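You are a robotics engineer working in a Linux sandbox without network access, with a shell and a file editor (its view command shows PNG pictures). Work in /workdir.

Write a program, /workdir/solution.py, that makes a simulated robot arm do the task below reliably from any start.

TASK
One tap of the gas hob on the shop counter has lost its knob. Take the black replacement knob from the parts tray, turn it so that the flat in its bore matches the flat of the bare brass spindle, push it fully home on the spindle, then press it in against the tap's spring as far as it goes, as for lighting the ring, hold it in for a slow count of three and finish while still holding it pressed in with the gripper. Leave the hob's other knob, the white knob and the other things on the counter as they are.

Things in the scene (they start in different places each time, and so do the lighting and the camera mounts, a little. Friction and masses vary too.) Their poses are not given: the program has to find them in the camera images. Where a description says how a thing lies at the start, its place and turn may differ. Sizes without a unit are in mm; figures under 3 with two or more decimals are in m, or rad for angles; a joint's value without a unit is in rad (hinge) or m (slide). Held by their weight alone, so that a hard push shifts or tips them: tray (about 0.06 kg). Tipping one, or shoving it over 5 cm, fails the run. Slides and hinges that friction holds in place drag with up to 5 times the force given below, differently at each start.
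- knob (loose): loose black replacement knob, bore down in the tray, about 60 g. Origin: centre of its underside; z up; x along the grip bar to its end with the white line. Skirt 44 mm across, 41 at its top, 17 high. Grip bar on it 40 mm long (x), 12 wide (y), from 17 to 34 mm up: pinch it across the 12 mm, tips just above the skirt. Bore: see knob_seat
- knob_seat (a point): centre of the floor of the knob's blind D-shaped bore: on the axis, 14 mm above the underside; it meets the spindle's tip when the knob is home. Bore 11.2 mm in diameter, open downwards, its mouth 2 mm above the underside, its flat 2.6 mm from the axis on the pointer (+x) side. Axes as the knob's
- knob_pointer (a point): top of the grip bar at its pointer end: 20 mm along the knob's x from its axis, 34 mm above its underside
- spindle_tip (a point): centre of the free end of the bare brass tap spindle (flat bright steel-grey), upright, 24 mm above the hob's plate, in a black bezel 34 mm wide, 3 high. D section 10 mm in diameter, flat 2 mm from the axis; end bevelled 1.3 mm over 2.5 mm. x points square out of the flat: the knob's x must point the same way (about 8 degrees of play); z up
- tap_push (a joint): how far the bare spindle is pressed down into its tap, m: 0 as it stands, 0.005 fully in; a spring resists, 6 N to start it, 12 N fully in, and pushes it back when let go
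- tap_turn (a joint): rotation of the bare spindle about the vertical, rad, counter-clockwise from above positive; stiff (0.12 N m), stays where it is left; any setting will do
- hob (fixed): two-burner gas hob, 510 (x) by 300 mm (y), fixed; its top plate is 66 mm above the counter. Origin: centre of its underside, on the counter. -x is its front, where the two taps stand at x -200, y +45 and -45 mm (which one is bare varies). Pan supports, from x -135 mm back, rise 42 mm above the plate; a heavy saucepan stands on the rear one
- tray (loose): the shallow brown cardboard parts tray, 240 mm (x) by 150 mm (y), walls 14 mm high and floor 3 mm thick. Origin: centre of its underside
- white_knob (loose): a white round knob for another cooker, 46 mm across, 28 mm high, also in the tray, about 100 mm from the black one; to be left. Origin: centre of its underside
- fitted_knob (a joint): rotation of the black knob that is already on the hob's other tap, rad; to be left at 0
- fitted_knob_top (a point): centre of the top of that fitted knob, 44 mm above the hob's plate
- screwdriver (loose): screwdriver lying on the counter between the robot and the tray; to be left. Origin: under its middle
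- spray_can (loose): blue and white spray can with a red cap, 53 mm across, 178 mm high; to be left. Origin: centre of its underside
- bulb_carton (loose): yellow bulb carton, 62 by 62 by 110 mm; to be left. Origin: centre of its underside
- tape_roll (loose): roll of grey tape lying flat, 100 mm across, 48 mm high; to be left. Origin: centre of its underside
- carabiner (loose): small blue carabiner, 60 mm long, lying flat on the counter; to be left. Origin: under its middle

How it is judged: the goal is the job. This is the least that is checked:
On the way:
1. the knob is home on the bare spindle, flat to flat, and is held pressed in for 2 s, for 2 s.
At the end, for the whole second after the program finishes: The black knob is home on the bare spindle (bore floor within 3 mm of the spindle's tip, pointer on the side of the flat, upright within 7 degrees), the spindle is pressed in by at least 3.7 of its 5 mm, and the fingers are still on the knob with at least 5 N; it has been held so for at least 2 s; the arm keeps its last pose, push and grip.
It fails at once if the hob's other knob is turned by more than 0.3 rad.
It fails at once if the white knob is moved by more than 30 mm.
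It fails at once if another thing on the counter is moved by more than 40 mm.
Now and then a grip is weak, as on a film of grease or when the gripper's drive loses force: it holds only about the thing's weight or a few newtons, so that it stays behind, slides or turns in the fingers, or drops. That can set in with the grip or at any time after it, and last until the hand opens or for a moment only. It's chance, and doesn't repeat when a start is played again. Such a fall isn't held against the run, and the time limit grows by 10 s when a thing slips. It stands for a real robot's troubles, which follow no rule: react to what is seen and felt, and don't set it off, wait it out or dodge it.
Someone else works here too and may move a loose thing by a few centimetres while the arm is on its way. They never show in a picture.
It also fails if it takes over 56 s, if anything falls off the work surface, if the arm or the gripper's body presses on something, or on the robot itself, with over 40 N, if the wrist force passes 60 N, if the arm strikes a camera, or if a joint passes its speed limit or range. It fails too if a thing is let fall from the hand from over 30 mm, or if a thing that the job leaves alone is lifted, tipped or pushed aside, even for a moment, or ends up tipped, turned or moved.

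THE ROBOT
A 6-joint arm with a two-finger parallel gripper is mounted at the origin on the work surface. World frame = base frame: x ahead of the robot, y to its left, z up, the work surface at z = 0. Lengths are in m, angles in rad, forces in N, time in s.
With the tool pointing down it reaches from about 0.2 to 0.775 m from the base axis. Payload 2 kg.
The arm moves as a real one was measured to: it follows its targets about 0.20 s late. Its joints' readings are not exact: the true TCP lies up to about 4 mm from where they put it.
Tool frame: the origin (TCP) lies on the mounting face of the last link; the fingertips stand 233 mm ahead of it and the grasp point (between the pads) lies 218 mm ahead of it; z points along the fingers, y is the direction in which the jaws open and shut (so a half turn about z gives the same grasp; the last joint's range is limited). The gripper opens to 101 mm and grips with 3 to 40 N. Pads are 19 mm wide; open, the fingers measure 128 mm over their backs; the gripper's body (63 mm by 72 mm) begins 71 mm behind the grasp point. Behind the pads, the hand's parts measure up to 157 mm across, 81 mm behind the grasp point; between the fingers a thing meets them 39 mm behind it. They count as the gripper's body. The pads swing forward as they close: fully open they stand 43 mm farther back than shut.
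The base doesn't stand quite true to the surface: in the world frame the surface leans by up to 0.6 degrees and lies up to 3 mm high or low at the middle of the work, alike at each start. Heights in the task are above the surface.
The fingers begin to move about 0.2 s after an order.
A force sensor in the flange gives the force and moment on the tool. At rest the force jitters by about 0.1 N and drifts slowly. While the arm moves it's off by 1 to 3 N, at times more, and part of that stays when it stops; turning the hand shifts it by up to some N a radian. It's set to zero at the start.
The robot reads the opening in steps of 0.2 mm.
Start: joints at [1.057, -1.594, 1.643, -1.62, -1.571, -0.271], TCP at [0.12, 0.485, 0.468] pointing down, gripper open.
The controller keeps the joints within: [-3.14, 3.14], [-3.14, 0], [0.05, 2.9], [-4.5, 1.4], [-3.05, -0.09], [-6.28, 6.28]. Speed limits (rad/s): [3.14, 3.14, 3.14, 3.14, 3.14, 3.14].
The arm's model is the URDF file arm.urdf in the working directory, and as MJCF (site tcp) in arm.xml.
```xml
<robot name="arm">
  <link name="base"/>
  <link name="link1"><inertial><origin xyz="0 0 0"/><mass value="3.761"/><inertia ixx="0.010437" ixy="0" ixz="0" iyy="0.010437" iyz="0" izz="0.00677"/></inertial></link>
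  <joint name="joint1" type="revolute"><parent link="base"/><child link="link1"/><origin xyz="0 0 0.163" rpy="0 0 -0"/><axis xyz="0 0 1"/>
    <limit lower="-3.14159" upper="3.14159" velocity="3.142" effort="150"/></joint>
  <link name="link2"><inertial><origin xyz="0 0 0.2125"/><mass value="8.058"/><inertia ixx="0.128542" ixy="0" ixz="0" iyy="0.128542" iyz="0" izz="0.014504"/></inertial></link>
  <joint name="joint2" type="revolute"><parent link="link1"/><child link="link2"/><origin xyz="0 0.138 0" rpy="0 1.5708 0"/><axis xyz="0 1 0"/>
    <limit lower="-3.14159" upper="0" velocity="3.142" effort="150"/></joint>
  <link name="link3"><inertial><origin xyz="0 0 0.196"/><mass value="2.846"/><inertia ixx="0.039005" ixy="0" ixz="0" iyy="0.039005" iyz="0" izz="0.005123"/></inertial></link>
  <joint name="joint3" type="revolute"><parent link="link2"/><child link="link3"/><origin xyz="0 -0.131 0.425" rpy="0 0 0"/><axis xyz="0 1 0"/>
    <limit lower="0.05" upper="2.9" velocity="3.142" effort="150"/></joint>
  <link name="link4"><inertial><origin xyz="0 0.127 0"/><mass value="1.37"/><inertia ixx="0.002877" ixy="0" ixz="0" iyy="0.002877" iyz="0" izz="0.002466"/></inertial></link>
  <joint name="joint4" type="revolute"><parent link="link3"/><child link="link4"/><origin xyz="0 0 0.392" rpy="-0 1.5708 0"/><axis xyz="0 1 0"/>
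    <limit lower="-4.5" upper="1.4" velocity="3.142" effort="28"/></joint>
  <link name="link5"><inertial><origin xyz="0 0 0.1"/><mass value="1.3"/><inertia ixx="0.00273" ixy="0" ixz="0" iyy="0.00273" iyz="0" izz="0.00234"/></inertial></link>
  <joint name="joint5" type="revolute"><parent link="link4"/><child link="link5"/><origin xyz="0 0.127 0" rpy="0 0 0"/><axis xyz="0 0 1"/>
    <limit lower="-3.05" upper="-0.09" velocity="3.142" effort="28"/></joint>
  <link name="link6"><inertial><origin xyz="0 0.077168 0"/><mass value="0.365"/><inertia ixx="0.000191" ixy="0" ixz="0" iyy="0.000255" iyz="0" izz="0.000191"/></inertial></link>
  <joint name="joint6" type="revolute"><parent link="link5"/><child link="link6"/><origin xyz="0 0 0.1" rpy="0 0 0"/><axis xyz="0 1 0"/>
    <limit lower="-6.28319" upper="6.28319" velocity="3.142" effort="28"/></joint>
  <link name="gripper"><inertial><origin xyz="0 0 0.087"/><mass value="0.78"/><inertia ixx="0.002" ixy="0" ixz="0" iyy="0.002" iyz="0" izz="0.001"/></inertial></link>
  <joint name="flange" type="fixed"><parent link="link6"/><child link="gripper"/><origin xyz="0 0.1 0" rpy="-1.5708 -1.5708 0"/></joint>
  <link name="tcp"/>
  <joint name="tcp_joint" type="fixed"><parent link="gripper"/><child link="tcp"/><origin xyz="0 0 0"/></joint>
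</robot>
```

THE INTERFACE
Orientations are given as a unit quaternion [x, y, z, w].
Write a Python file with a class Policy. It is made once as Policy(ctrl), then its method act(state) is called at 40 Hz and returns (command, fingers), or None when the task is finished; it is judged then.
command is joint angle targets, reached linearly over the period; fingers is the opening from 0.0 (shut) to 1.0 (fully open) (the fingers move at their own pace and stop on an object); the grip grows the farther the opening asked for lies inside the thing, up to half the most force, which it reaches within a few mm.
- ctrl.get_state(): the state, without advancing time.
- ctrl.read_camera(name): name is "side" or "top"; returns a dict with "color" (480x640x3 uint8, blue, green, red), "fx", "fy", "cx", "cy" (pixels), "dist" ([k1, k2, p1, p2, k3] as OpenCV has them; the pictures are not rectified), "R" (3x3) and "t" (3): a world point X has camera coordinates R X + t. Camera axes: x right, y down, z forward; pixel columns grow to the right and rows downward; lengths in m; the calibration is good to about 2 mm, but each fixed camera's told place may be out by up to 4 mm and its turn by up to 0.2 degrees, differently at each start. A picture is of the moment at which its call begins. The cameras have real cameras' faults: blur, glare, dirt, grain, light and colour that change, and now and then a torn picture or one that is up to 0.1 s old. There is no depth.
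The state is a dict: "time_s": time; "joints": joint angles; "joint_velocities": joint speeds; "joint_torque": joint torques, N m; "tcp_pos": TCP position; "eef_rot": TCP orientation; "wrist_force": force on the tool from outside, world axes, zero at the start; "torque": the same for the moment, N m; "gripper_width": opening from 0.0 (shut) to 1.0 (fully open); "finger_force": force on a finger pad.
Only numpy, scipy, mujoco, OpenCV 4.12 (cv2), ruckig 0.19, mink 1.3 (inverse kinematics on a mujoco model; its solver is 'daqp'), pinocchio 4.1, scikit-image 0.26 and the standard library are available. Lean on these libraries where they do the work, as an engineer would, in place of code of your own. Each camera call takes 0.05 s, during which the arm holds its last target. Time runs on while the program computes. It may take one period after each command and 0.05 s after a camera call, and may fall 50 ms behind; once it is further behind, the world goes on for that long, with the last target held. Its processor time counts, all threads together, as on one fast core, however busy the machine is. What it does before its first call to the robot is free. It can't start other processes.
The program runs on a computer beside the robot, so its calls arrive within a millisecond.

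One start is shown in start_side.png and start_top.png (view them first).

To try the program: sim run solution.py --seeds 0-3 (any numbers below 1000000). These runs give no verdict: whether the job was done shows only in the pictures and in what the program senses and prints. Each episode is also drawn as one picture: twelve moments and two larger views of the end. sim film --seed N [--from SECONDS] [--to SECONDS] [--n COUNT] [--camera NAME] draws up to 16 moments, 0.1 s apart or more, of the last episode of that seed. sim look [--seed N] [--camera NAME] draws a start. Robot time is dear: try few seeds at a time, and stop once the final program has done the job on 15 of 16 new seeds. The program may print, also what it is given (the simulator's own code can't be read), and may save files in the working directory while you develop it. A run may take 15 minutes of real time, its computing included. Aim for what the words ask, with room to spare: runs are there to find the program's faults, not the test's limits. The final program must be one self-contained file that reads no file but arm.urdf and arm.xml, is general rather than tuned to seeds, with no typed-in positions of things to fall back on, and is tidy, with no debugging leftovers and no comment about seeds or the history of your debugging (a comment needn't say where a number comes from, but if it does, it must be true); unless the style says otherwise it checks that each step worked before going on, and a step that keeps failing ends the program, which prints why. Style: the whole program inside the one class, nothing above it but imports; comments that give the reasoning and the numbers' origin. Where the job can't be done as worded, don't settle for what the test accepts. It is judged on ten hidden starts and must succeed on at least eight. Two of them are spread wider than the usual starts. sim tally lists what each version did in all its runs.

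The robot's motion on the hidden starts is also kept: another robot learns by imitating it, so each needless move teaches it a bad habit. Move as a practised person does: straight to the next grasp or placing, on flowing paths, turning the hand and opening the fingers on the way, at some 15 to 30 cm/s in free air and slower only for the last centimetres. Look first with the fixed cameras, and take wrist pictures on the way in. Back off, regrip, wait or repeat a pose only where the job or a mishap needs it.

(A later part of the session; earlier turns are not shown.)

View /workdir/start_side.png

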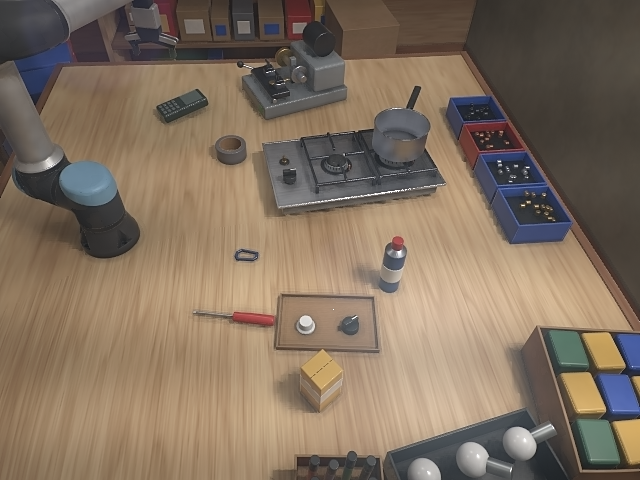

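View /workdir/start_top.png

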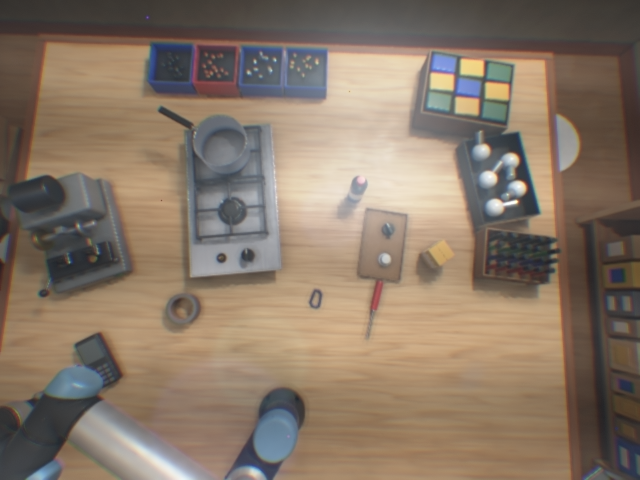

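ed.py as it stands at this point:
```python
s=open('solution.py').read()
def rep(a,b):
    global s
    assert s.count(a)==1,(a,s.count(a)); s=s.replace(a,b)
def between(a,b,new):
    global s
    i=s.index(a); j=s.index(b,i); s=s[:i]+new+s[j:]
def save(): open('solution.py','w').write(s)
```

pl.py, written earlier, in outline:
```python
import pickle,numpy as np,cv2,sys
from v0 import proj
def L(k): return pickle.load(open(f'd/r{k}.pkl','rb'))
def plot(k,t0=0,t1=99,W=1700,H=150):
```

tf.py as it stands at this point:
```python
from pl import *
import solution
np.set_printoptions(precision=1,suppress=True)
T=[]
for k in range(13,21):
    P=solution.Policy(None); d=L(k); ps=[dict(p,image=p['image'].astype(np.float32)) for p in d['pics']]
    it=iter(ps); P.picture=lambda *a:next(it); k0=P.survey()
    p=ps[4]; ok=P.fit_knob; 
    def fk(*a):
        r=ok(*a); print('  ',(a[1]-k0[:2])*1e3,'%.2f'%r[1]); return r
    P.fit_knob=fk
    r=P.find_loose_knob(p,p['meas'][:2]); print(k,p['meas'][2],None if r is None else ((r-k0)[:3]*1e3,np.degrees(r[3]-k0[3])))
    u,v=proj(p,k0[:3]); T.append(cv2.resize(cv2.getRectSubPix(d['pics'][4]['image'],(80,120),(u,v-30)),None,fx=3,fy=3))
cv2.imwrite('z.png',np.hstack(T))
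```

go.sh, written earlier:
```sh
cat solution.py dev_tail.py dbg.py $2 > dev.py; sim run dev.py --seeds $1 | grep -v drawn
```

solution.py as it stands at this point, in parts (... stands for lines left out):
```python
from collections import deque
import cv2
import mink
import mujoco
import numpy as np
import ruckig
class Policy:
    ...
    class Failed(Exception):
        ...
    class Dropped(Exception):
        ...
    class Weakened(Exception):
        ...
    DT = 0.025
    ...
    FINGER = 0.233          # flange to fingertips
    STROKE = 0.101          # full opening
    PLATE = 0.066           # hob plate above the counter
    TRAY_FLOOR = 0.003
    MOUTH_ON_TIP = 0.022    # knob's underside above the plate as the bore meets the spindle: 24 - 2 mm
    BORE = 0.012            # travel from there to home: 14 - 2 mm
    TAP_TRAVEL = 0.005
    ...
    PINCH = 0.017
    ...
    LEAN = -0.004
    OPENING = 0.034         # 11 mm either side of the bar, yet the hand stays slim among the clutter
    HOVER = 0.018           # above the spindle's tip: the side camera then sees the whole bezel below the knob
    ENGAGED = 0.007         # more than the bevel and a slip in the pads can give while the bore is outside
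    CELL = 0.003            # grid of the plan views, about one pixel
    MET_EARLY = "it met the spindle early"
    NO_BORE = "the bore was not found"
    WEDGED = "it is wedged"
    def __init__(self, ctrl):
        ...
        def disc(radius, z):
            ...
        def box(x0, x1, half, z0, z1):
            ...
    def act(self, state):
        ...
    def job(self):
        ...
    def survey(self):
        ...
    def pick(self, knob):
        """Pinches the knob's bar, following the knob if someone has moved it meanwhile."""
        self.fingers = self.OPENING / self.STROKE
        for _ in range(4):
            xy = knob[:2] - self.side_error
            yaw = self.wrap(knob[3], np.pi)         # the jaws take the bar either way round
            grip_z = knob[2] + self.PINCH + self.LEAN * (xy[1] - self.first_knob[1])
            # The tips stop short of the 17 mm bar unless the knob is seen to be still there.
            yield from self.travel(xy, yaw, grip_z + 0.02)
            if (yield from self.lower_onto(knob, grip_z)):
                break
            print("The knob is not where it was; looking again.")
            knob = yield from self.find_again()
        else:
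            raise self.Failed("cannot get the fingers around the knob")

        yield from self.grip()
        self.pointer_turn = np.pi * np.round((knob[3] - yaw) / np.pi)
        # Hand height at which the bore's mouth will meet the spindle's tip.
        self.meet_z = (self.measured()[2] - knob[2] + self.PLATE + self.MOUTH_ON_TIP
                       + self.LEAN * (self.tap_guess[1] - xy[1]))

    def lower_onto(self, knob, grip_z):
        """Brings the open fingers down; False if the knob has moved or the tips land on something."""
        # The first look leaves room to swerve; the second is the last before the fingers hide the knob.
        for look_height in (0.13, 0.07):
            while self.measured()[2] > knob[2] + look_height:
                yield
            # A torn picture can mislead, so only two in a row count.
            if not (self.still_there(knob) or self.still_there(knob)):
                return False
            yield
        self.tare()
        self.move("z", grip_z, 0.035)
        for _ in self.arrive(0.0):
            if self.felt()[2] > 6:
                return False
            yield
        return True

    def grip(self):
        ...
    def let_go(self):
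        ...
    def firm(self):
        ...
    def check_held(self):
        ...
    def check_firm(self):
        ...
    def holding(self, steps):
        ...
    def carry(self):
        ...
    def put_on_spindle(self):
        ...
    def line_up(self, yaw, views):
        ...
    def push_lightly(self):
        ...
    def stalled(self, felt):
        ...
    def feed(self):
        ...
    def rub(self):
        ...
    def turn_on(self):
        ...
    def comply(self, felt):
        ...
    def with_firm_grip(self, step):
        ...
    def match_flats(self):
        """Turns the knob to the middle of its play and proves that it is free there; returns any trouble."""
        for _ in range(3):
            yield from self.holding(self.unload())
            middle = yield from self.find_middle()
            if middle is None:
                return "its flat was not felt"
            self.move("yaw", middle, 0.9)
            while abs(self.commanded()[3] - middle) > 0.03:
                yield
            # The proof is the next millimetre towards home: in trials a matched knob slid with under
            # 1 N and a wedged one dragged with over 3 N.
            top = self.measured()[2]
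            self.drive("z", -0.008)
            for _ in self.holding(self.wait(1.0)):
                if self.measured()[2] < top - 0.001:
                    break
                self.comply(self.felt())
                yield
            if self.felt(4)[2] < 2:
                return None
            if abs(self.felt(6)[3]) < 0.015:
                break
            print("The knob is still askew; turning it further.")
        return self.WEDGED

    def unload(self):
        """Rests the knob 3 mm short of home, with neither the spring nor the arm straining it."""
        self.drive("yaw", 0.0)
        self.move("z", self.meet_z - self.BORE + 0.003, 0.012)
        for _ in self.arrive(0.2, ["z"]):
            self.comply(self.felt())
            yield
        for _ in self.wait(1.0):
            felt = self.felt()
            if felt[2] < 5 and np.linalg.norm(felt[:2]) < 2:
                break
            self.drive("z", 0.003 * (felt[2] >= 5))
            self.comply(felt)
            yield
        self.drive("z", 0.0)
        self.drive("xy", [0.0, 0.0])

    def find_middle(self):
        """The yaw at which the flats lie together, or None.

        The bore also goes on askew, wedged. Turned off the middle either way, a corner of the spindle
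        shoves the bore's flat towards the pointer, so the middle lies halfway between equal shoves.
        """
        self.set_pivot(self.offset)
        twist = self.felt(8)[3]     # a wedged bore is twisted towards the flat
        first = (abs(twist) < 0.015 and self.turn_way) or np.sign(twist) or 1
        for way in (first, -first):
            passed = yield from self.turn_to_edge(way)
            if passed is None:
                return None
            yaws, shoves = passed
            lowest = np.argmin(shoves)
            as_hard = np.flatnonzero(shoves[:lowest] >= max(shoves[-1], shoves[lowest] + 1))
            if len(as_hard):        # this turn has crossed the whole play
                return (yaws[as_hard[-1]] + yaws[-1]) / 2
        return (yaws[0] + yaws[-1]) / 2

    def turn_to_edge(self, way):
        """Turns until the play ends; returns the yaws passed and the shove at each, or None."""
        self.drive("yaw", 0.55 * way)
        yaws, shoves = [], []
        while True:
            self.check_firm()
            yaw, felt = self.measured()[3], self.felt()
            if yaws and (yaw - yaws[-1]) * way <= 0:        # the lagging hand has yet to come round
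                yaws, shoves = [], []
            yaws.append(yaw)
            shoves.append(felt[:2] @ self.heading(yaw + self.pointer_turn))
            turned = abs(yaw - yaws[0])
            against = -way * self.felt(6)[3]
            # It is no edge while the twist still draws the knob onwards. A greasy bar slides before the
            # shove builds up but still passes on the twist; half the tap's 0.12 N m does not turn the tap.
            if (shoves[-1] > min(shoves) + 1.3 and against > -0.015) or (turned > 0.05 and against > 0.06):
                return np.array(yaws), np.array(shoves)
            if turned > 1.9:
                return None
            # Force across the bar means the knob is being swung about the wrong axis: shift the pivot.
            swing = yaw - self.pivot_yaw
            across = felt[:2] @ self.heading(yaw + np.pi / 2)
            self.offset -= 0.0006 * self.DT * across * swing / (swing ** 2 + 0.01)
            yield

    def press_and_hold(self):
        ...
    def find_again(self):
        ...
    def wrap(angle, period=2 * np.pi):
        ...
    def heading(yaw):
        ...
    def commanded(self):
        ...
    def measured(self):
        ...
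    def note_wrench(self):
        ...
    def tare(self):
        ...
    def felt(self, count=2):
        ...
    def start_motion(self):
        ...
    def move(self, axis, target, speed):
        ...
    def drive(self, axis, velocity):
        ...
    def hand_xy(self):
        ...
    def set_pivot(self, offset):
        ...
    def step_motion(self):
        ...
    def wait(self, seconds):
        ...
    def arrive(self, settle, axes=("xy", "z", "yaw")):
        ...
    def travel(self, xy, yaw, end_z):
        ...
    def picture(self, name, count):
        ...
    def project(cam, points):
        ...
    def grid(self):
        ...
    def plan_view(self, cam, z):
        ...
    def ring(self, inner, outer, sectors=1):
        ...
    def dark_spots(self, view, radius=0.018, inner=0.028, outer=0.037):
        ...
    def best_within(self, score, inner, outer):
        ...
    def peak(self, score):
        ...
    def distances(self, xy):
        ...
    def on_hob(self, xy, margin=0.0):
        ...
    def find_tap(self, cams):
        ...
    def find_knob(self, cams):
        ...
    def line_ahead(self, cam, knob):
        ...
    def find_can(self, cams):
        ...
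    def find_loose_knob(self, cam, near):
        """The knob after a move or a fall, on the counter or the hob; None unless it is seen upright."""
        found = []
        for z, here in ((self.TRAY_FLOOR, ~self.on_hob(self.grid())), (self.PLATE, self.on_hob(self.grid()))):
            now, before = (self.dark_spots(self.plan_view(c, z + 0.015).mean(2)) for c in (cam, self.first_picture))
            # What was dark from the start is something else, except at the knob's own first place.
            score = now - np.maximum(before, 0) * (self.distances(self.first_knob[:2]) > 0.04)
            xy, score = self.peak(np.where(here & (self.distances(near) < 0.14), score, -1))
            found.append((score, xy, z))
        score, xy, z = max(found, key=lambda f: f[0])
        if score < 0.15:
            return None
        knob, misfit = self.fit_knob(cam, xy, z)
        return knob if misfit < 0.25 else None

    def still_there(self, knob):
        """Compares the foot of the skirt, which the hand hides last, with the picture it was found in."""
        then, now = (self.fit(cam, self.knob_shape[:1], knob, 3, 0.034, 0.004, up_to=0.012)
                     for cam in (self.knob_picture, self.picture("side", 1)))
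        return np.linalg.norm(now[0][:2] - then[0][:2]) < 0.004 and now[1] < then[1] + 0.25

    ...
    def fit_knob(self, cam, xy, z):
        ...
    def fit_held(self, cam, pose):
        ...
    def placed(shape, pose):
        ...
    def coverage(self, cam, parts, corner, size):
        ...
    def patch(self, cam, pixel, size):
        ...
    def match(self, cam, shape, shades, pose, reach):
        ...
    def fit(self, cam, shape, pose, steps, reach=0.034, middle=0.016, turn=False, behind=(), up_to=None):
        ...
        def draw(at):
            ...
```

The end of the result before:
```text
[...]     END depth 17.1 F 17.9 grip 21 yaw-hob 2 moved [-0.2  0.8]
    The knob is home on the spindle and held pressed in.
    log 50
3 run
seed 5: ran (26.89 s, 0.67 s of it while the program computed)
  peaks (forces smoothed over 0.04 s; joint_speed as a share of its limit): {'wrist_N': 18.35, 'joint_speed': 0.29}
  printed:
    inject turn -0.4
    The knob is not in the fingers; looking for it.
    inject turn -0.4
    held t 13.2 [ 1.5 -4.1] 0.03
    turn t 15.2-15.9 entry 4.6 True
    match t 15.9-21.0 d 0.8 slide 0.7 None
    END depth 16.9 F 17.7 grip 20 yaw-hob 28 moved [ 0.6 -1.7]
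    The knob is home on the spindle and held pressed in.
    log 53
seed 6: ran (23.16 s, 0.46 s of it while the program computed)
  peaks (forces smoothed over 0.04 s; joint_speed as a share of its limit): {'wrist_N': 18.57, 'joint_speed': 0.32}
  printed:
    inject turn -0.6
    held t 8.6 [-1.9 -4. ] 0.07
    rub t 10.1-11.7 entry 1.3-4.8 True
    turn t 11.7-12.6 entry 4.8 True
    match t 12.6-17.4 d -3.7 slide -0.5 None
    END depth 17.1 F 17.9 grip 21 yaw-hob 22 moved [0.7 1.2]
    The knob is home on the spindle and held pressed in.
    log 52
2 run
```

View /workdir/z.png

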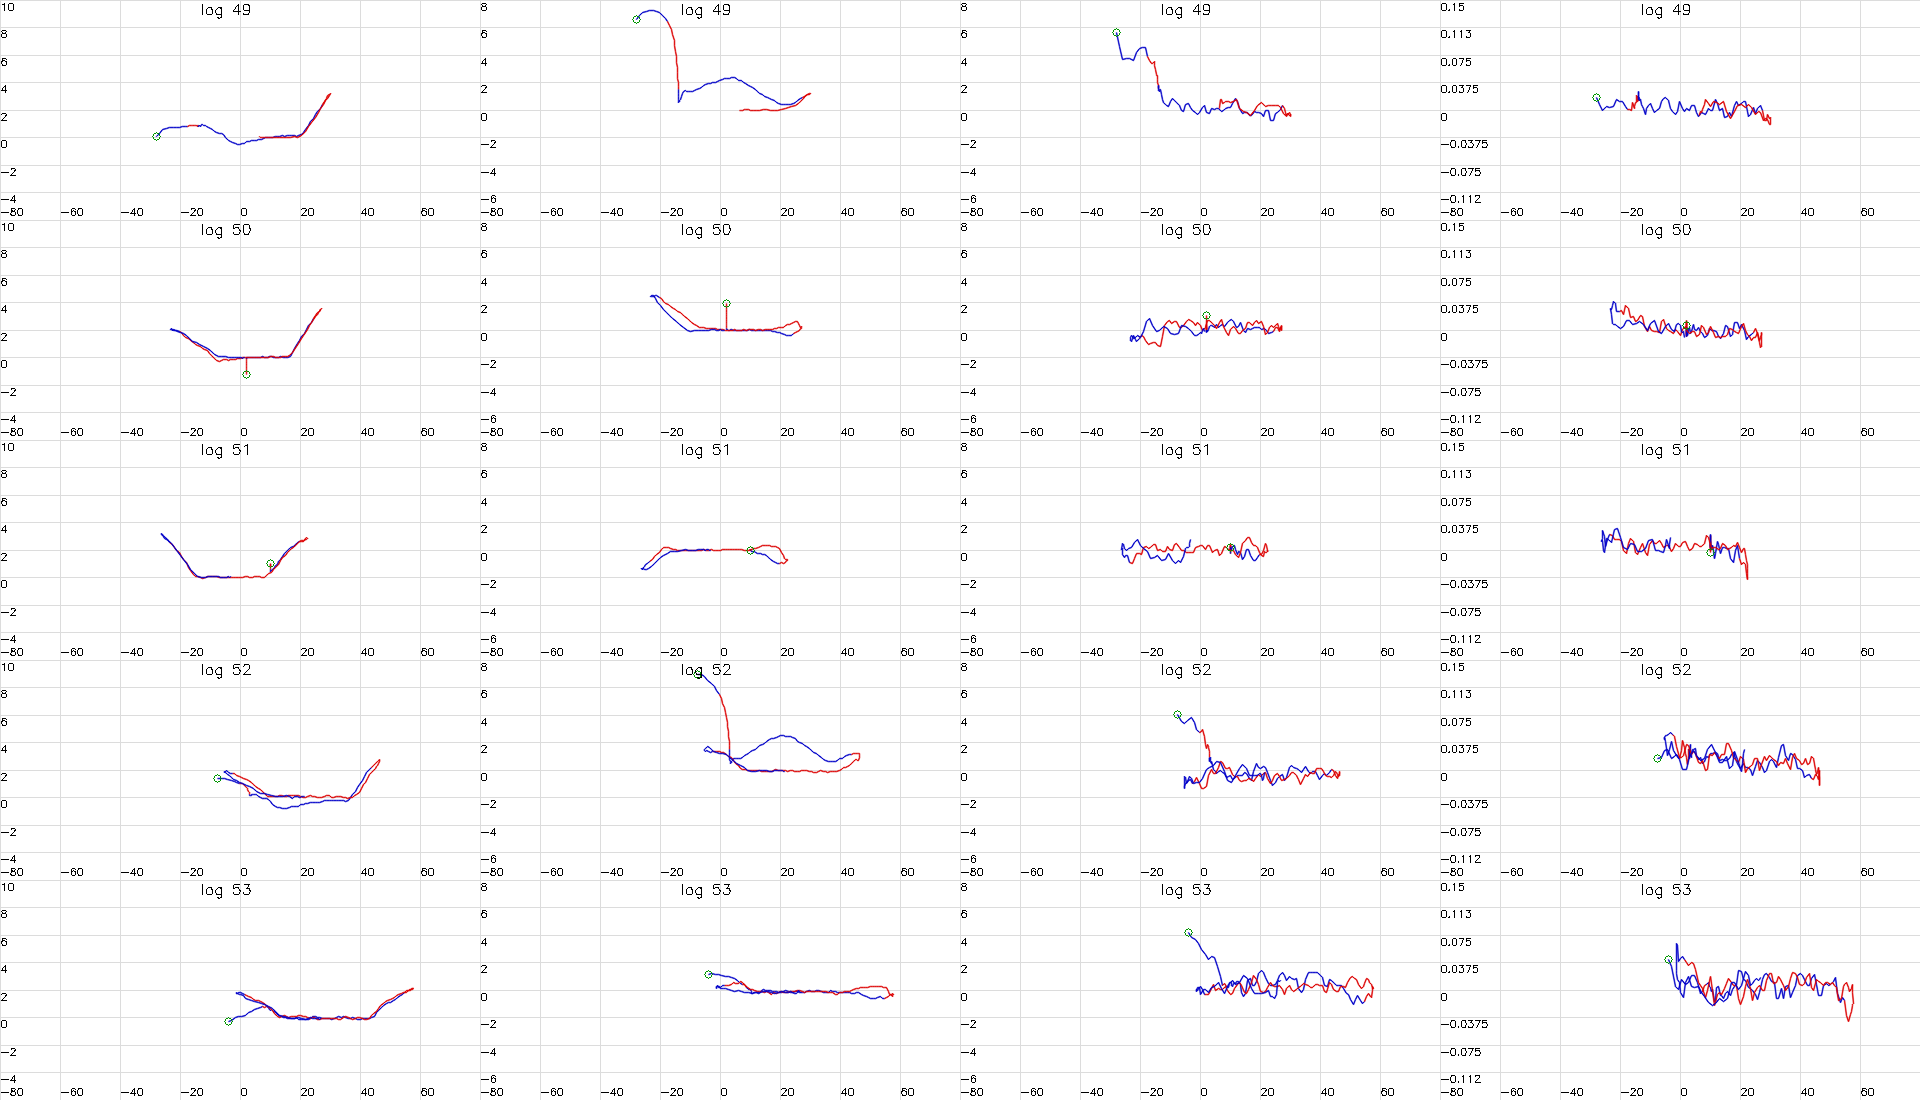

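```bash
cd /workdir; python pl.py 51 10 24
```

View /workdir/z.png

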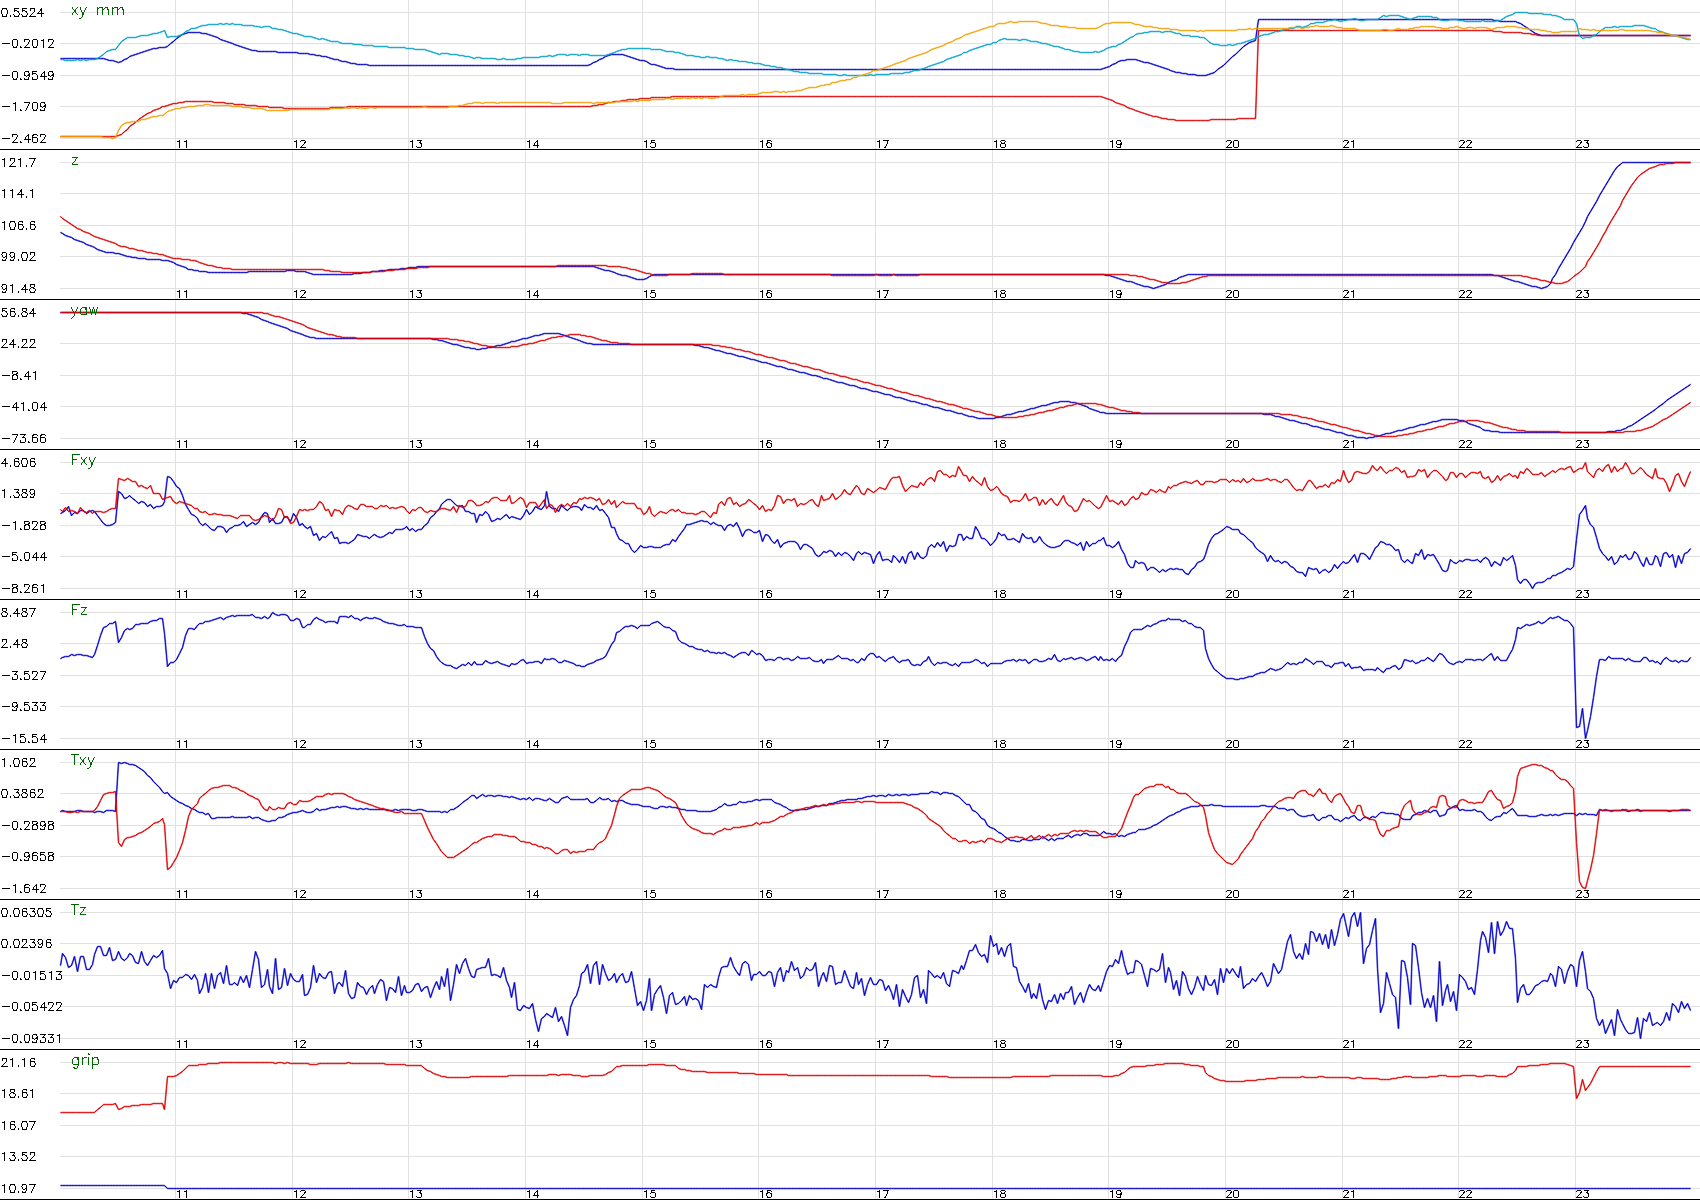

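```bash
cd /workdir; python - <<'E'
from ed import *
between("        for _ in self.wait(1.0):\n            felt = self.felt()\n            if felt[2] < 5","        self.drive(\"z\", 0.0)",'''        # Any strain is let out fully, as its dying away could pass for the end of the play.
        calm_at = 0.0
        for _ in self.wait(1.5):
            felt = self.felt()
            if felt[2] > 5 or np.linalg.norm(felt[:2]) > 2:
                calm_at = self.state["time_s"] + 0.3
            if self.state["time_s"] >= calm_at:
                break
            self.drive("z", 0.003 * (felt[2] > 5))
            self.comply(felt)
            yield
''')
between("            as_hard = np.flatnonzero","        return (yaws[0] + yaws[-1]) / 2",'''            level = min(shoves[:lowest + 1].max(), shoves[-1])
            if level > shoves[lowest] + 0.7:        # it fell and rose: this turn has crossed the whole play
                near = yaws[np.flatnonzero(shoves[:lowest] >= level)[-1]]
                far = yaws[lowest + np.argmax(shoves[lowest:] >= level)]
                if abs(far - near) > 0.25:          # the play is about 8 degrees each way
                    return (near + far) / 2
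''')
rep("against > -0.015","against > -0.035")
save()
E
cat > f_mv.py <<'E'

P2=Policy
class Policy(P2):
    def survey(s):
        k=super().survey(); k=k+[.02,-.022,0,.3]; P=s.project(s.knob_picture,np.array([k[:3],s.first_knob[:3]])); d=P[0]-P[1]
        s.knob_picture=dict(s.knob_picture,image=cv2.warpAffine(s.knob_picture['image'],np.float32([[1,0,d[0]],[0,1,d[1]]]),(640,480))); return k
E
sh go.sh 0-3 f_drop.py; sh go.sh 8-9 f_mv.py
```

```text
seed 0: stopped at 56.00 s: out of time (56.0 s, 0.66 s of it while the program computed)
  peaks (forces smoothed over 0.04 s; joint_speed as a share of its limit): {'wrist_N': 7.67, 'joint_speed': 0.48}
  printed:
    inject drop [ 0.40914215 -0.2392457   0.14880102 -0.355956  ]
    The knob is not in the fingers; looking for it.
    held t 14.9 [-1.5 -4.3] 0.05
    match t 16.6-19.8 d -3.2 slide 6.4 it is wedged
    The knob did not go on properly (it is wedged); lining up again.
    held t 23.2 [ 0.7 -1.7] 0.05
    The knob is still askew; turning it further.
    The knob is still askew; turning it further.
    The knob is still askew; turning it further.
    match t 25.0-42.2 d -2.9 slide 6.3 it is wedged
    The knob did not go on properly (it is wedged); lining up again.
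    held t 45.5 [-2.   0.3] 0.10
    match t 47.2-50.1 d -2.8 slide 6.6 it is wedged
    The knob did not go on properly (it is wedged); lining up again.
    held t 53.4 [ 1.1 -1.7] 0.05
    log 56
seed 1: ran (16.18 s, 1.26 s of it while the program computed)
  peaks (forces smoothed over 0.04 s; joint_speed as a share of its limit): {'wrist_N': 43.71, 'joint_speed': 0.55}
  printed:
    inject drop [ 0.50931924 -0.00281362  0.15005759 -0.087864  ]
    The knob is not in the fingers; looking for it.
    The knob is not where it was; looking again.
    Stopped: cannot see the knob standing upright near where it was lost.
    log 54
seed 2: ran (48.94 s, 0.64 s of it while the program computed)
  peaks (forces smoothed over 0.04 s; joint_speed as a share of its limit): {'wrist_N': 19.25, 'joint_speed': 0.69}
  printed:
    inject drop [ 0.40628684 -0.28981865  0.15001713 -0.36522   ]
    The knob is not in the fingers; looking for it.
    held t 15.4 [ 7.7 -4.8] 0.02
    match t 17.1-20.5 d 2.8 slide 6.1 it is wedged
    The knob did not go on properly (it is wedged); lining up again.
    held t 23.8 [-0.4 -1. ] 0.02
    The knob did not go on properly (it met the spindle early); lining up again.
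    held t 25.7 [-0.5  2.5] 0.03
    match t 27.5-34.1 d 3.4 slide 6.4 it is wedged
    The knob did not go on properly (it is wedged); lining up again.
    held t 37.4 [-2.5  1.2] 0.02
    match t 39.1-43.1 d 3.8 slide 0.1 None
    END depth 16.7 F 18.1 grip 21 yaw-hob 7 moved [0.1 0.4]
    The knob is home on the spindle and held pressed in.
    log 55
seed 3: stopped at 13.01 s: the force at the wrist passed 60 N (13.01 s, 0.66 s of it while the program computed)
  peaks (forces smoothed over 0.04 s; joint_speed as a share of its limit): {'wrist_N': 61.47, 'joint_speed': 0.35}
  printed:
    inject drop [0.46216462 0.05816358 0.15007849 0.076332  ]
    The knob is not in the fingers; looking for it.
    The knob is not where it was; looking again.
4 run
seed 8: ran (24.17 s, 0.67 s of it while the program computed)
  peaks (forces smoothed over 0.04 s; joint_speed as a share of its limit): {'wrist_N': 18.79, 'joint_speed': 0.36}
  printed:
    The knob is not where it was; looking again.
    held t 11.5 [-1.4 -8.5] 0.04
    match t 13.2-18.1 d -3.2 slide 0.2 None
    END depth 18.9 F 17.8 grip 14 yaw-hob -10 moved [ 0.9 -1. ]
    The knob is home on the spindle and held pressed in.
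    log 58
seed 9: ran (23.25 s, 0.68 s of it while the program computed)
  peaks (forces smoothed over 0.04 s; joint_speed as a share of its limit): {'wrist_N': 18.69, 'joint_speed': 0.3}
  printed:
    The knob is not where it was; looking again.
    held t 12.4 [ 2.  -1.1] 0.01
    match t 14.1-17.3 d -0.4 slide 0.1 None
    END depth 17.0 F 17.6 grip 20 yaw-hob 20 moved [0.8 0.7]
    The knob is home on the spindle and held pressed in.
    log 57
2 run
```

```bash
cd /workdir; python -c "
from pl import *
import glob,os
o=[]
for k in (54,56,55):
  d=L(k); print([(round(p['time'],1),p['meas'].round(3)) for p in d['pics'][4:]])
  o.append(np.hstack([cv2.resize(cv2.getRectSubPix(p['image'],(130,130),tuple(proj(p,d['pics'][4]['meas'][:3]*[1,1,.3]-[0,.05,0]))),None,fx=3,fy=3,interpolation=cv2.INTER_CUBIC) for p in d['pics'][4:9]]))
cv2.imwrite('z.png',np.vstack(o))"; sim film --seed 3 --from 8 --to 13 --n 8
```

View /workdir/z.png

```text
[(10.1, array([ 0.497,  0.081,  0.214, -0.158])), (11.1, array([0.525, 0.024, 0.195, 0.341])), (11.6, array([ 0.539, -0.007,  0.134,  0.793])), (13.8, array([ 0.539, -0.007,  0.213,  0.824])), (14.1, array([ 0.539, -0.007,  0.215,  0.824])), (14.5, array([ 0.539, -0.007,  0.215,  0.824]))]
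[(9.0, array([ 0.47 ,  0.008,  0.214, -0.265])), (10.6, array([ 0.435, -0.142,  0.13 , -0.474])), (11.0, array([ 0.435, -0.144,  0.07 , -0.474])), (14.9, array([ 0.47 ,  0.008,  0.122, -0.265])), (23.2, array([0.466, 0.013, 0.122, 2.491])), (45.5, array([ 0.468,  0.011,  0.122, -0.774])), (53.4, array([0.467, 0.013, 0.122, 2.443]))]
[(9.2, array([ 0.444,  0.006,  0.15 , -0.257])), (10.9, array([ 0.39 , -0.186,  0.13 ,  1.044])), (11.4, array([ 0.389, -0.189,  0.072,  1.073])), (15.4, array([ 0.457,  0.104,  0.122, -0.198])), (23.8, array([ 0.454,  0.107,  0.121, -3.119])), (25.7, array([ 0.454,  0.108,  0.123, -3.124])), (37.4, array([ 0.446,  0.107,  0.123, -0.101]))]
picture: /workdir/pics/part_0_3.png
```

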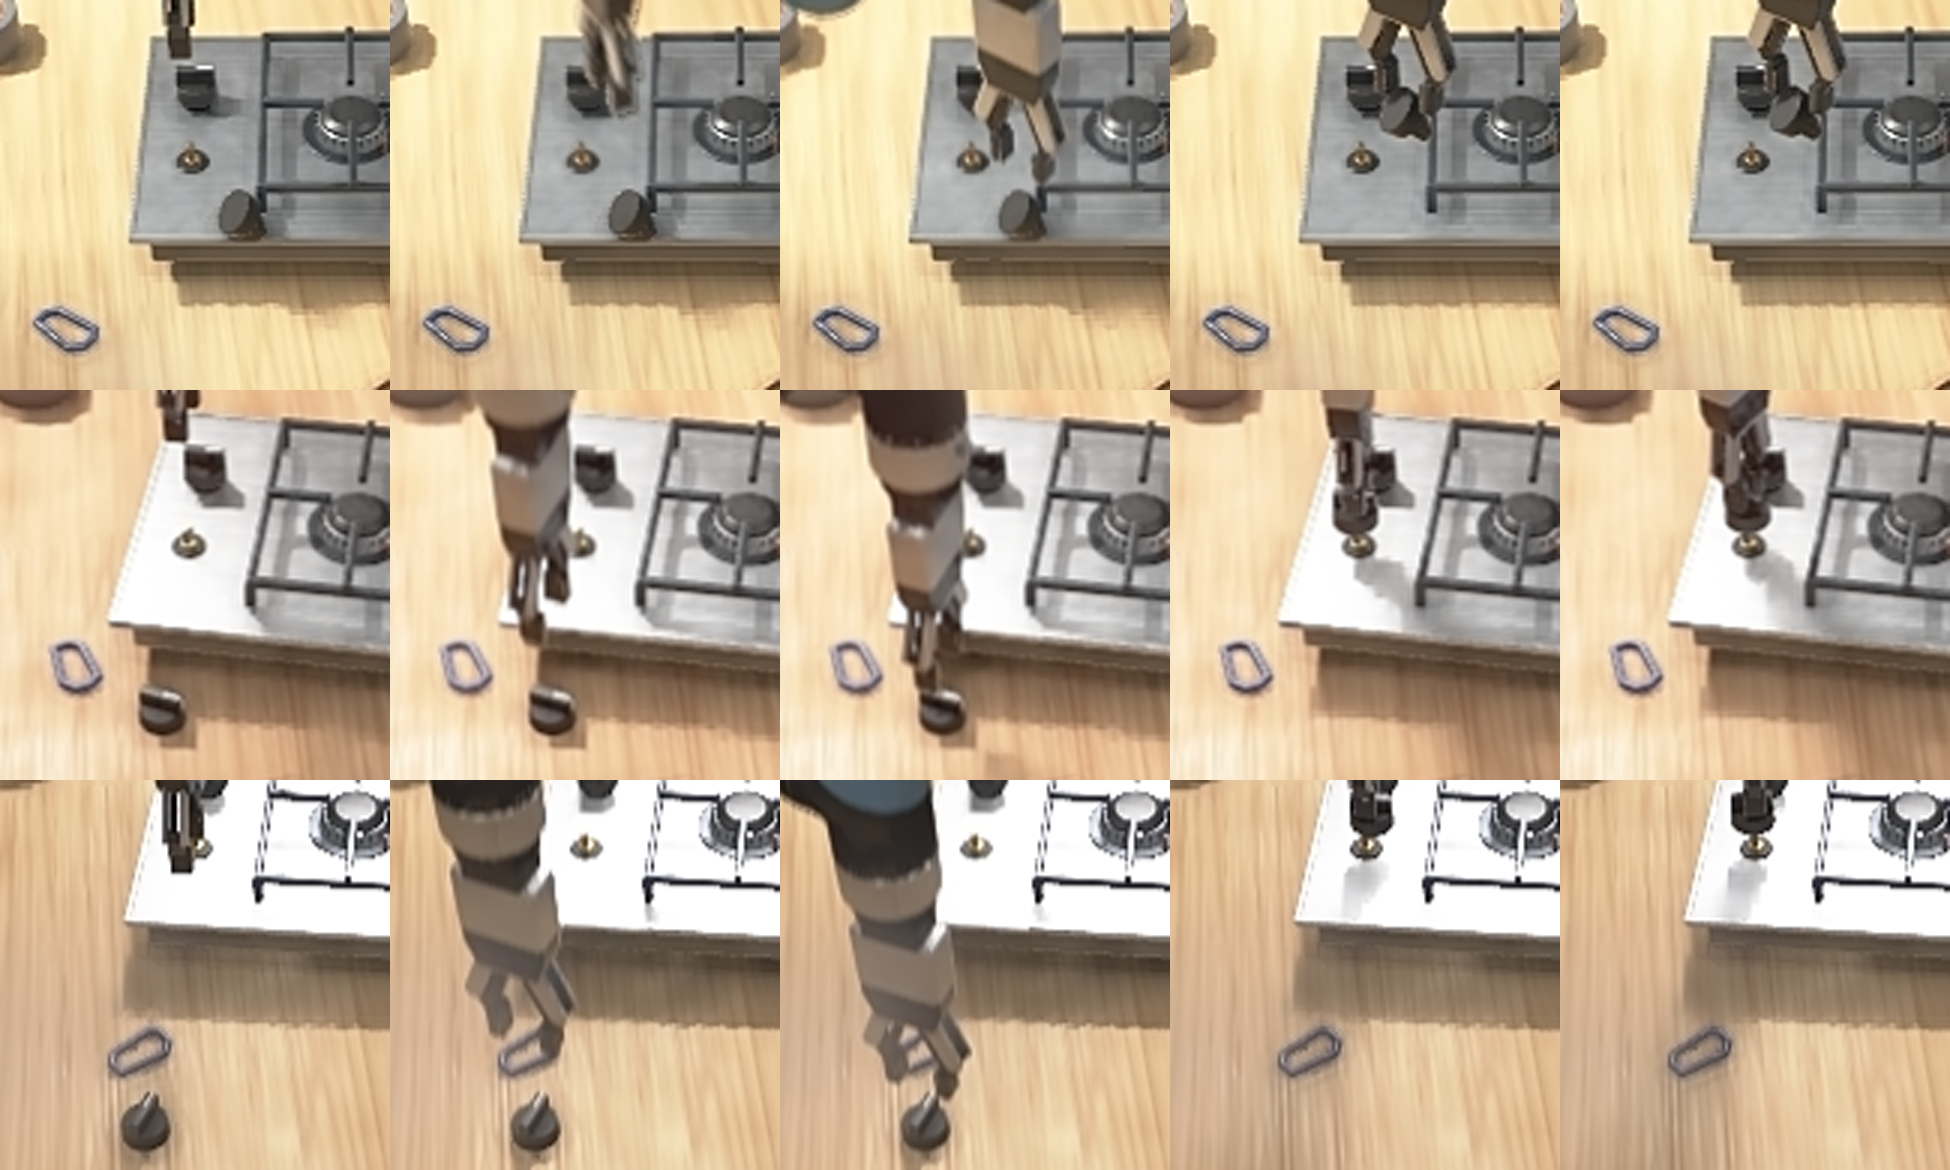

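View /workdir/pics/part_0_3.png

```bash
cd /workdir; cat > tf.py <<'E'
from pl import *
import solution
np.set_printoptions(precision=3,suppress=True)
for k,i in [(54,4),(54,7),(55,4),(56,4),(57,4),(58,4),(24,4),(53,4),(44,4)]+[(k,4) for k in range(13,21)]:
    P=solution.Policy(None); d=L(k); ps=[dict(p,image=p['image'].astype(np.float32)) for p in d['pics']]
    it=iter(ps); P.picture=lambda *a:next(it); k0=P.survey(); p=ps[i]; ok=P.fit_knob
    def fk(*a):
        r=ok(*a); print(k,r[0],'misfit %.2f line %.2f match %.2f'%(r[1],P.line_ahead(p,r[0]),P.match(p,P.knob_shape,[1,.2,.3,.15,.4,1.2],r[0],.04)[0])); return r
    P.fit_knob=fk; P.find_loose_knob(p,p['meas'][:2]-[0,.06*(k in(55,56))])
E
OMP_NUM_THREADS=1 python tf.py
```

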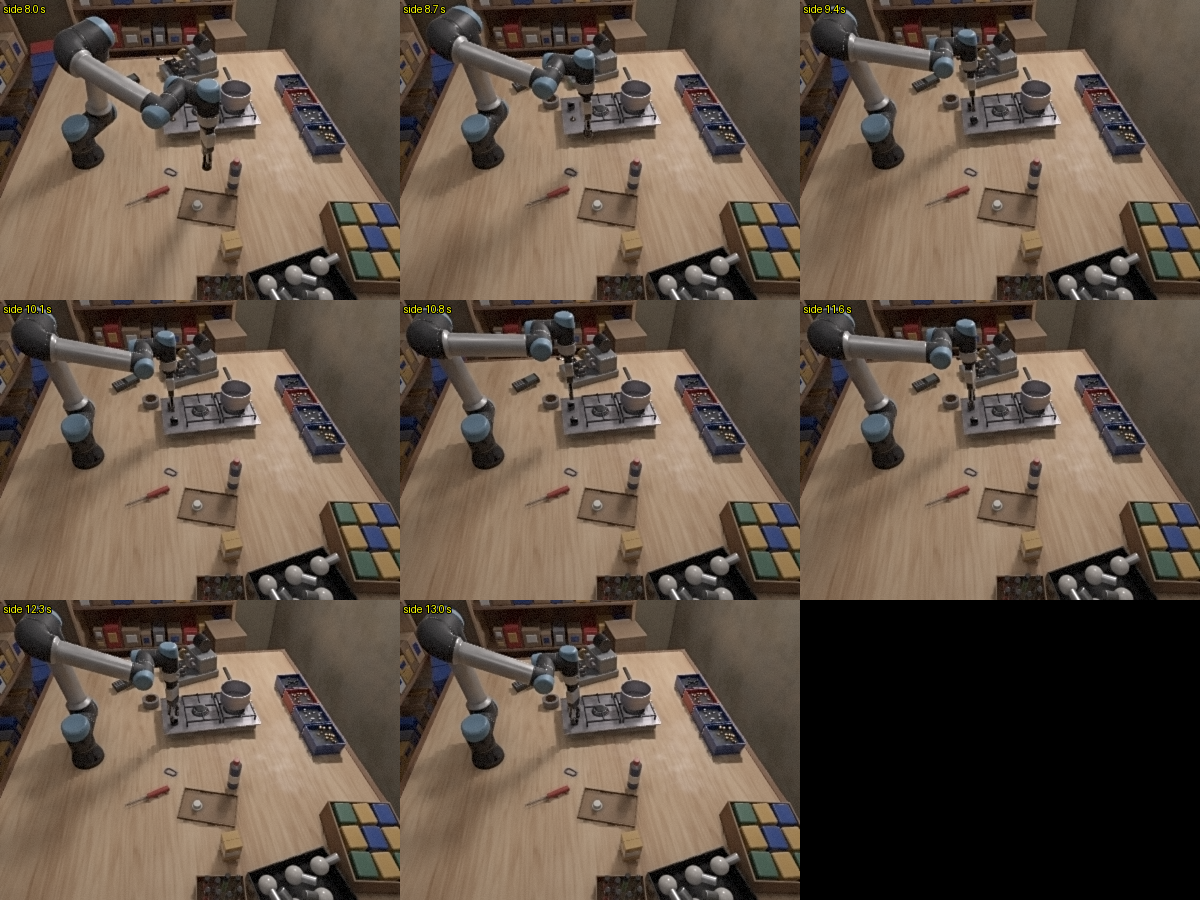

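```text
54 [ 0.54  -0.013  0.066  0.824] misfit 0.23 line 0.49 match 0.62
54 [ 0.558  0.119  0.066 -2.704] misfit 0.84 line 0.24 match 0.53
55 [ 0.448  0.099  0.066 -2.253] misfit 0.59 line 0.27 match 0.61
56 [ 0.433 -0.145  0.003 -0.474] misfit 0.16 line 0.40 match 0.70
57 [ 0.545 -0.356  0.003  0.031] misfit 0.07 line 0.75 match 0.89
58 [ 0.38  -0.277  0.003 -0.568] misfit 0.13 line 0.91 match 0.92
24 [ 0.551 -0.32   0.003  0.461] misfit 0.02 line 0.81 match 0.95
53 [ 0.525 -0.228  0.003 -0.084] misfit 0.04 line 0.28 match 0.95
44 [ 0.388 -0.422  0.003 -0.382] misfit 0.09 line 0.96 match 0.90
13 [ 0.388 -0.422  0.003 -0.458] misfit 0.14 line 0.98 match 0.85
14 [ 0.384 -0.329  0.003 -0.41 ] misfit 0.08 line 0.40 match 0.90
15 [ 0.55  -0.32   0.003  0.408] misfit 0.02 line 0.77 match 0.95
16 [ 0.593 -0.368  0.003  0.395] misfit 0.13 line 0.58 match 0.82
17 [ 0.457 -0.365  0.003  1.092] misfit 0.07 line 1.03 match 0.94
18 [ 0.526 -0.225  0.003 -0.122] misfit 0.06 line 0.32 match 0.94
19 [ 0.427 -0.188  0.003 -0.855] misfit 0.07 line 1.20 match 0.94
20 [ 0.563 -0.255  0.003 -0.098] misfit 0.07 line 0.70 match 0.90
```

```bash
cd /workdir; python - <<'E'
from ed import *
between("            # The tips stop short of the 17","                break\n            print(\"The knob is not where",'''            # The tips stop short of the 17 mm bar until the knob is seen to be still there. A knob that
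            # has fallen may lean on something, so it is approached from higher up, and slowly.
            fallen = np.linalg.norm(knob[:2] - self.first_knob[:2]) > 0.06
            yield from self.travel(xy, yaw, grip_z + (0.032 if fallen else 0.02))
            if (yield from self.lower_onto(knob, grip_z, 0.012 if fallen else 0.035)):
''')
rep("def lower_onto(self, knob, grip_z):","def lower_onto(self, knob, grip_z, speed):")
rep('self.move("z", grip_z, 0.035)','self.move("z", grip_z, speed)')
between("            # The proof is the next","    def unload",'''            if (yield from self.drag(-0.001)) < 2:
                return None
            askew, stop_z = abs(self.felt(6)[3]) > 0.015, self.measured()[2]
            # A knob that hangs low in the fingers meets the bore's floor early, but lifts off it freely.
            if (yield from self.drag(0.003)) < 2:
                self.meet_z = stop_z + 0.001 + self.BORE
                return None
            if not askew:
                break
            print("The knob is still askew; turning it further.")
        return self.WEDGED

    def drag(self, distance):
        """Slides the knob along the spindle and returns the force against that.

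        In trials a matched knob slid with under 1 N and a wedged one dragged with over 3 N.
        """
        start, way = self.measured()[2], np.sign(distance)
        self.drive("z", 0.008 * way)
        for _ in self.holding(self.wait(1.2)):
            if (self.measured()[2] - start) / distance > 1:
                break
            self.comply(self.felt())
            yield
        return -way * self.felt(4)[2]

''')
between("        score, xy, z = max(found","    def still_there",'''        for score, xy, z in sorted(found, key=lambda f: -f[0]):
            if score > 0.15:
                knob, misfit = self.fit_knob(cam, xy, z)
                if misfit < 0.2:        # in trials upright knobs gave up to 0.16, one on its side 0.23
                    return knob
        return None

''')
save()
E
sh go.sh 0 f_drop.py; sh go.sh 2 f_drop.py;  sh go.sh 1 f_ang.py; python pl.py 58 11 24
```

View /workdir/z.png

```text
seed 0: ran (33.12 s, 0.88 s of it while the program computed)
  peaks (forces smoothed over 0.04 s; joint_speed as a share of its limit): {'wrist_N': 18.65, 'joint_speed': 0.38}
  printed:
    The knob is not in the fingers; looking for it.
    inject drop [ 0.40840557 -0.24137981  0.14879797 -0.344772  ]
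    The knob is not in the fingers; looking for it.
    held t 21.0 [-2.1 -4. ] 0.05
    match t 22.7-26.8 d -3.6 slide -0.5 None
    END depth 17.5 F 18.1 grip 20 yaw-hob -23 moved [-0.3 -3.3]
    The knob is home on the spindle and held pressed in.
    log 59
1 run
seed 2: ran (33.75 s, 0.82 s of it while the program computed)
  peaks (forces smoothed over 0.04 s; joint_speed as a share of its limit): {'wrist_N': 18.55, 'joint_speed': 0.59}
  printed:
    The knob is not in the fingers; looking for it.
    inject drop [ 0.40608646 -0.28987345  0.15002841 -0.316128  ]
    The knob is not in the fingers; looking for it.
    held t 21.4 [ 6.2 -4.2] 0.02
    match t 23.1-27.4 d 0.9 slide -0.3 None
    END depth 17.3 F 17.4 grip 20 yaw-hob 12 moved [-0.  -1.3]
    The knob is home on the spindle and held pressed in.
    log 60
1 run
seed 1: ran (27.09 s, 0.64 s of it while the program computed)
  peaks (forces smoothed over 0.04 s; joint_speed as a share of its limit): {'wrist_N': 18.74, 'joint_speed': 0.29}
  printed:
    inject turn 1.15
    The knob is not in the fingers; looking for it.
    inject turn 1.15
    held t 13.3 [ 1.3 -0.3] 0.04
    turn t 15.3-16.1 entry 5.4 True
    match t 16.1-21.2 d 1.9 slide -0.5 None
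    END depth 17.4 F 17.9 grip 21 yaw-hob -4 moved [-0.6  2.8]
    The knob is home on the spindle and held pressed in.
    log 61
1 run
```

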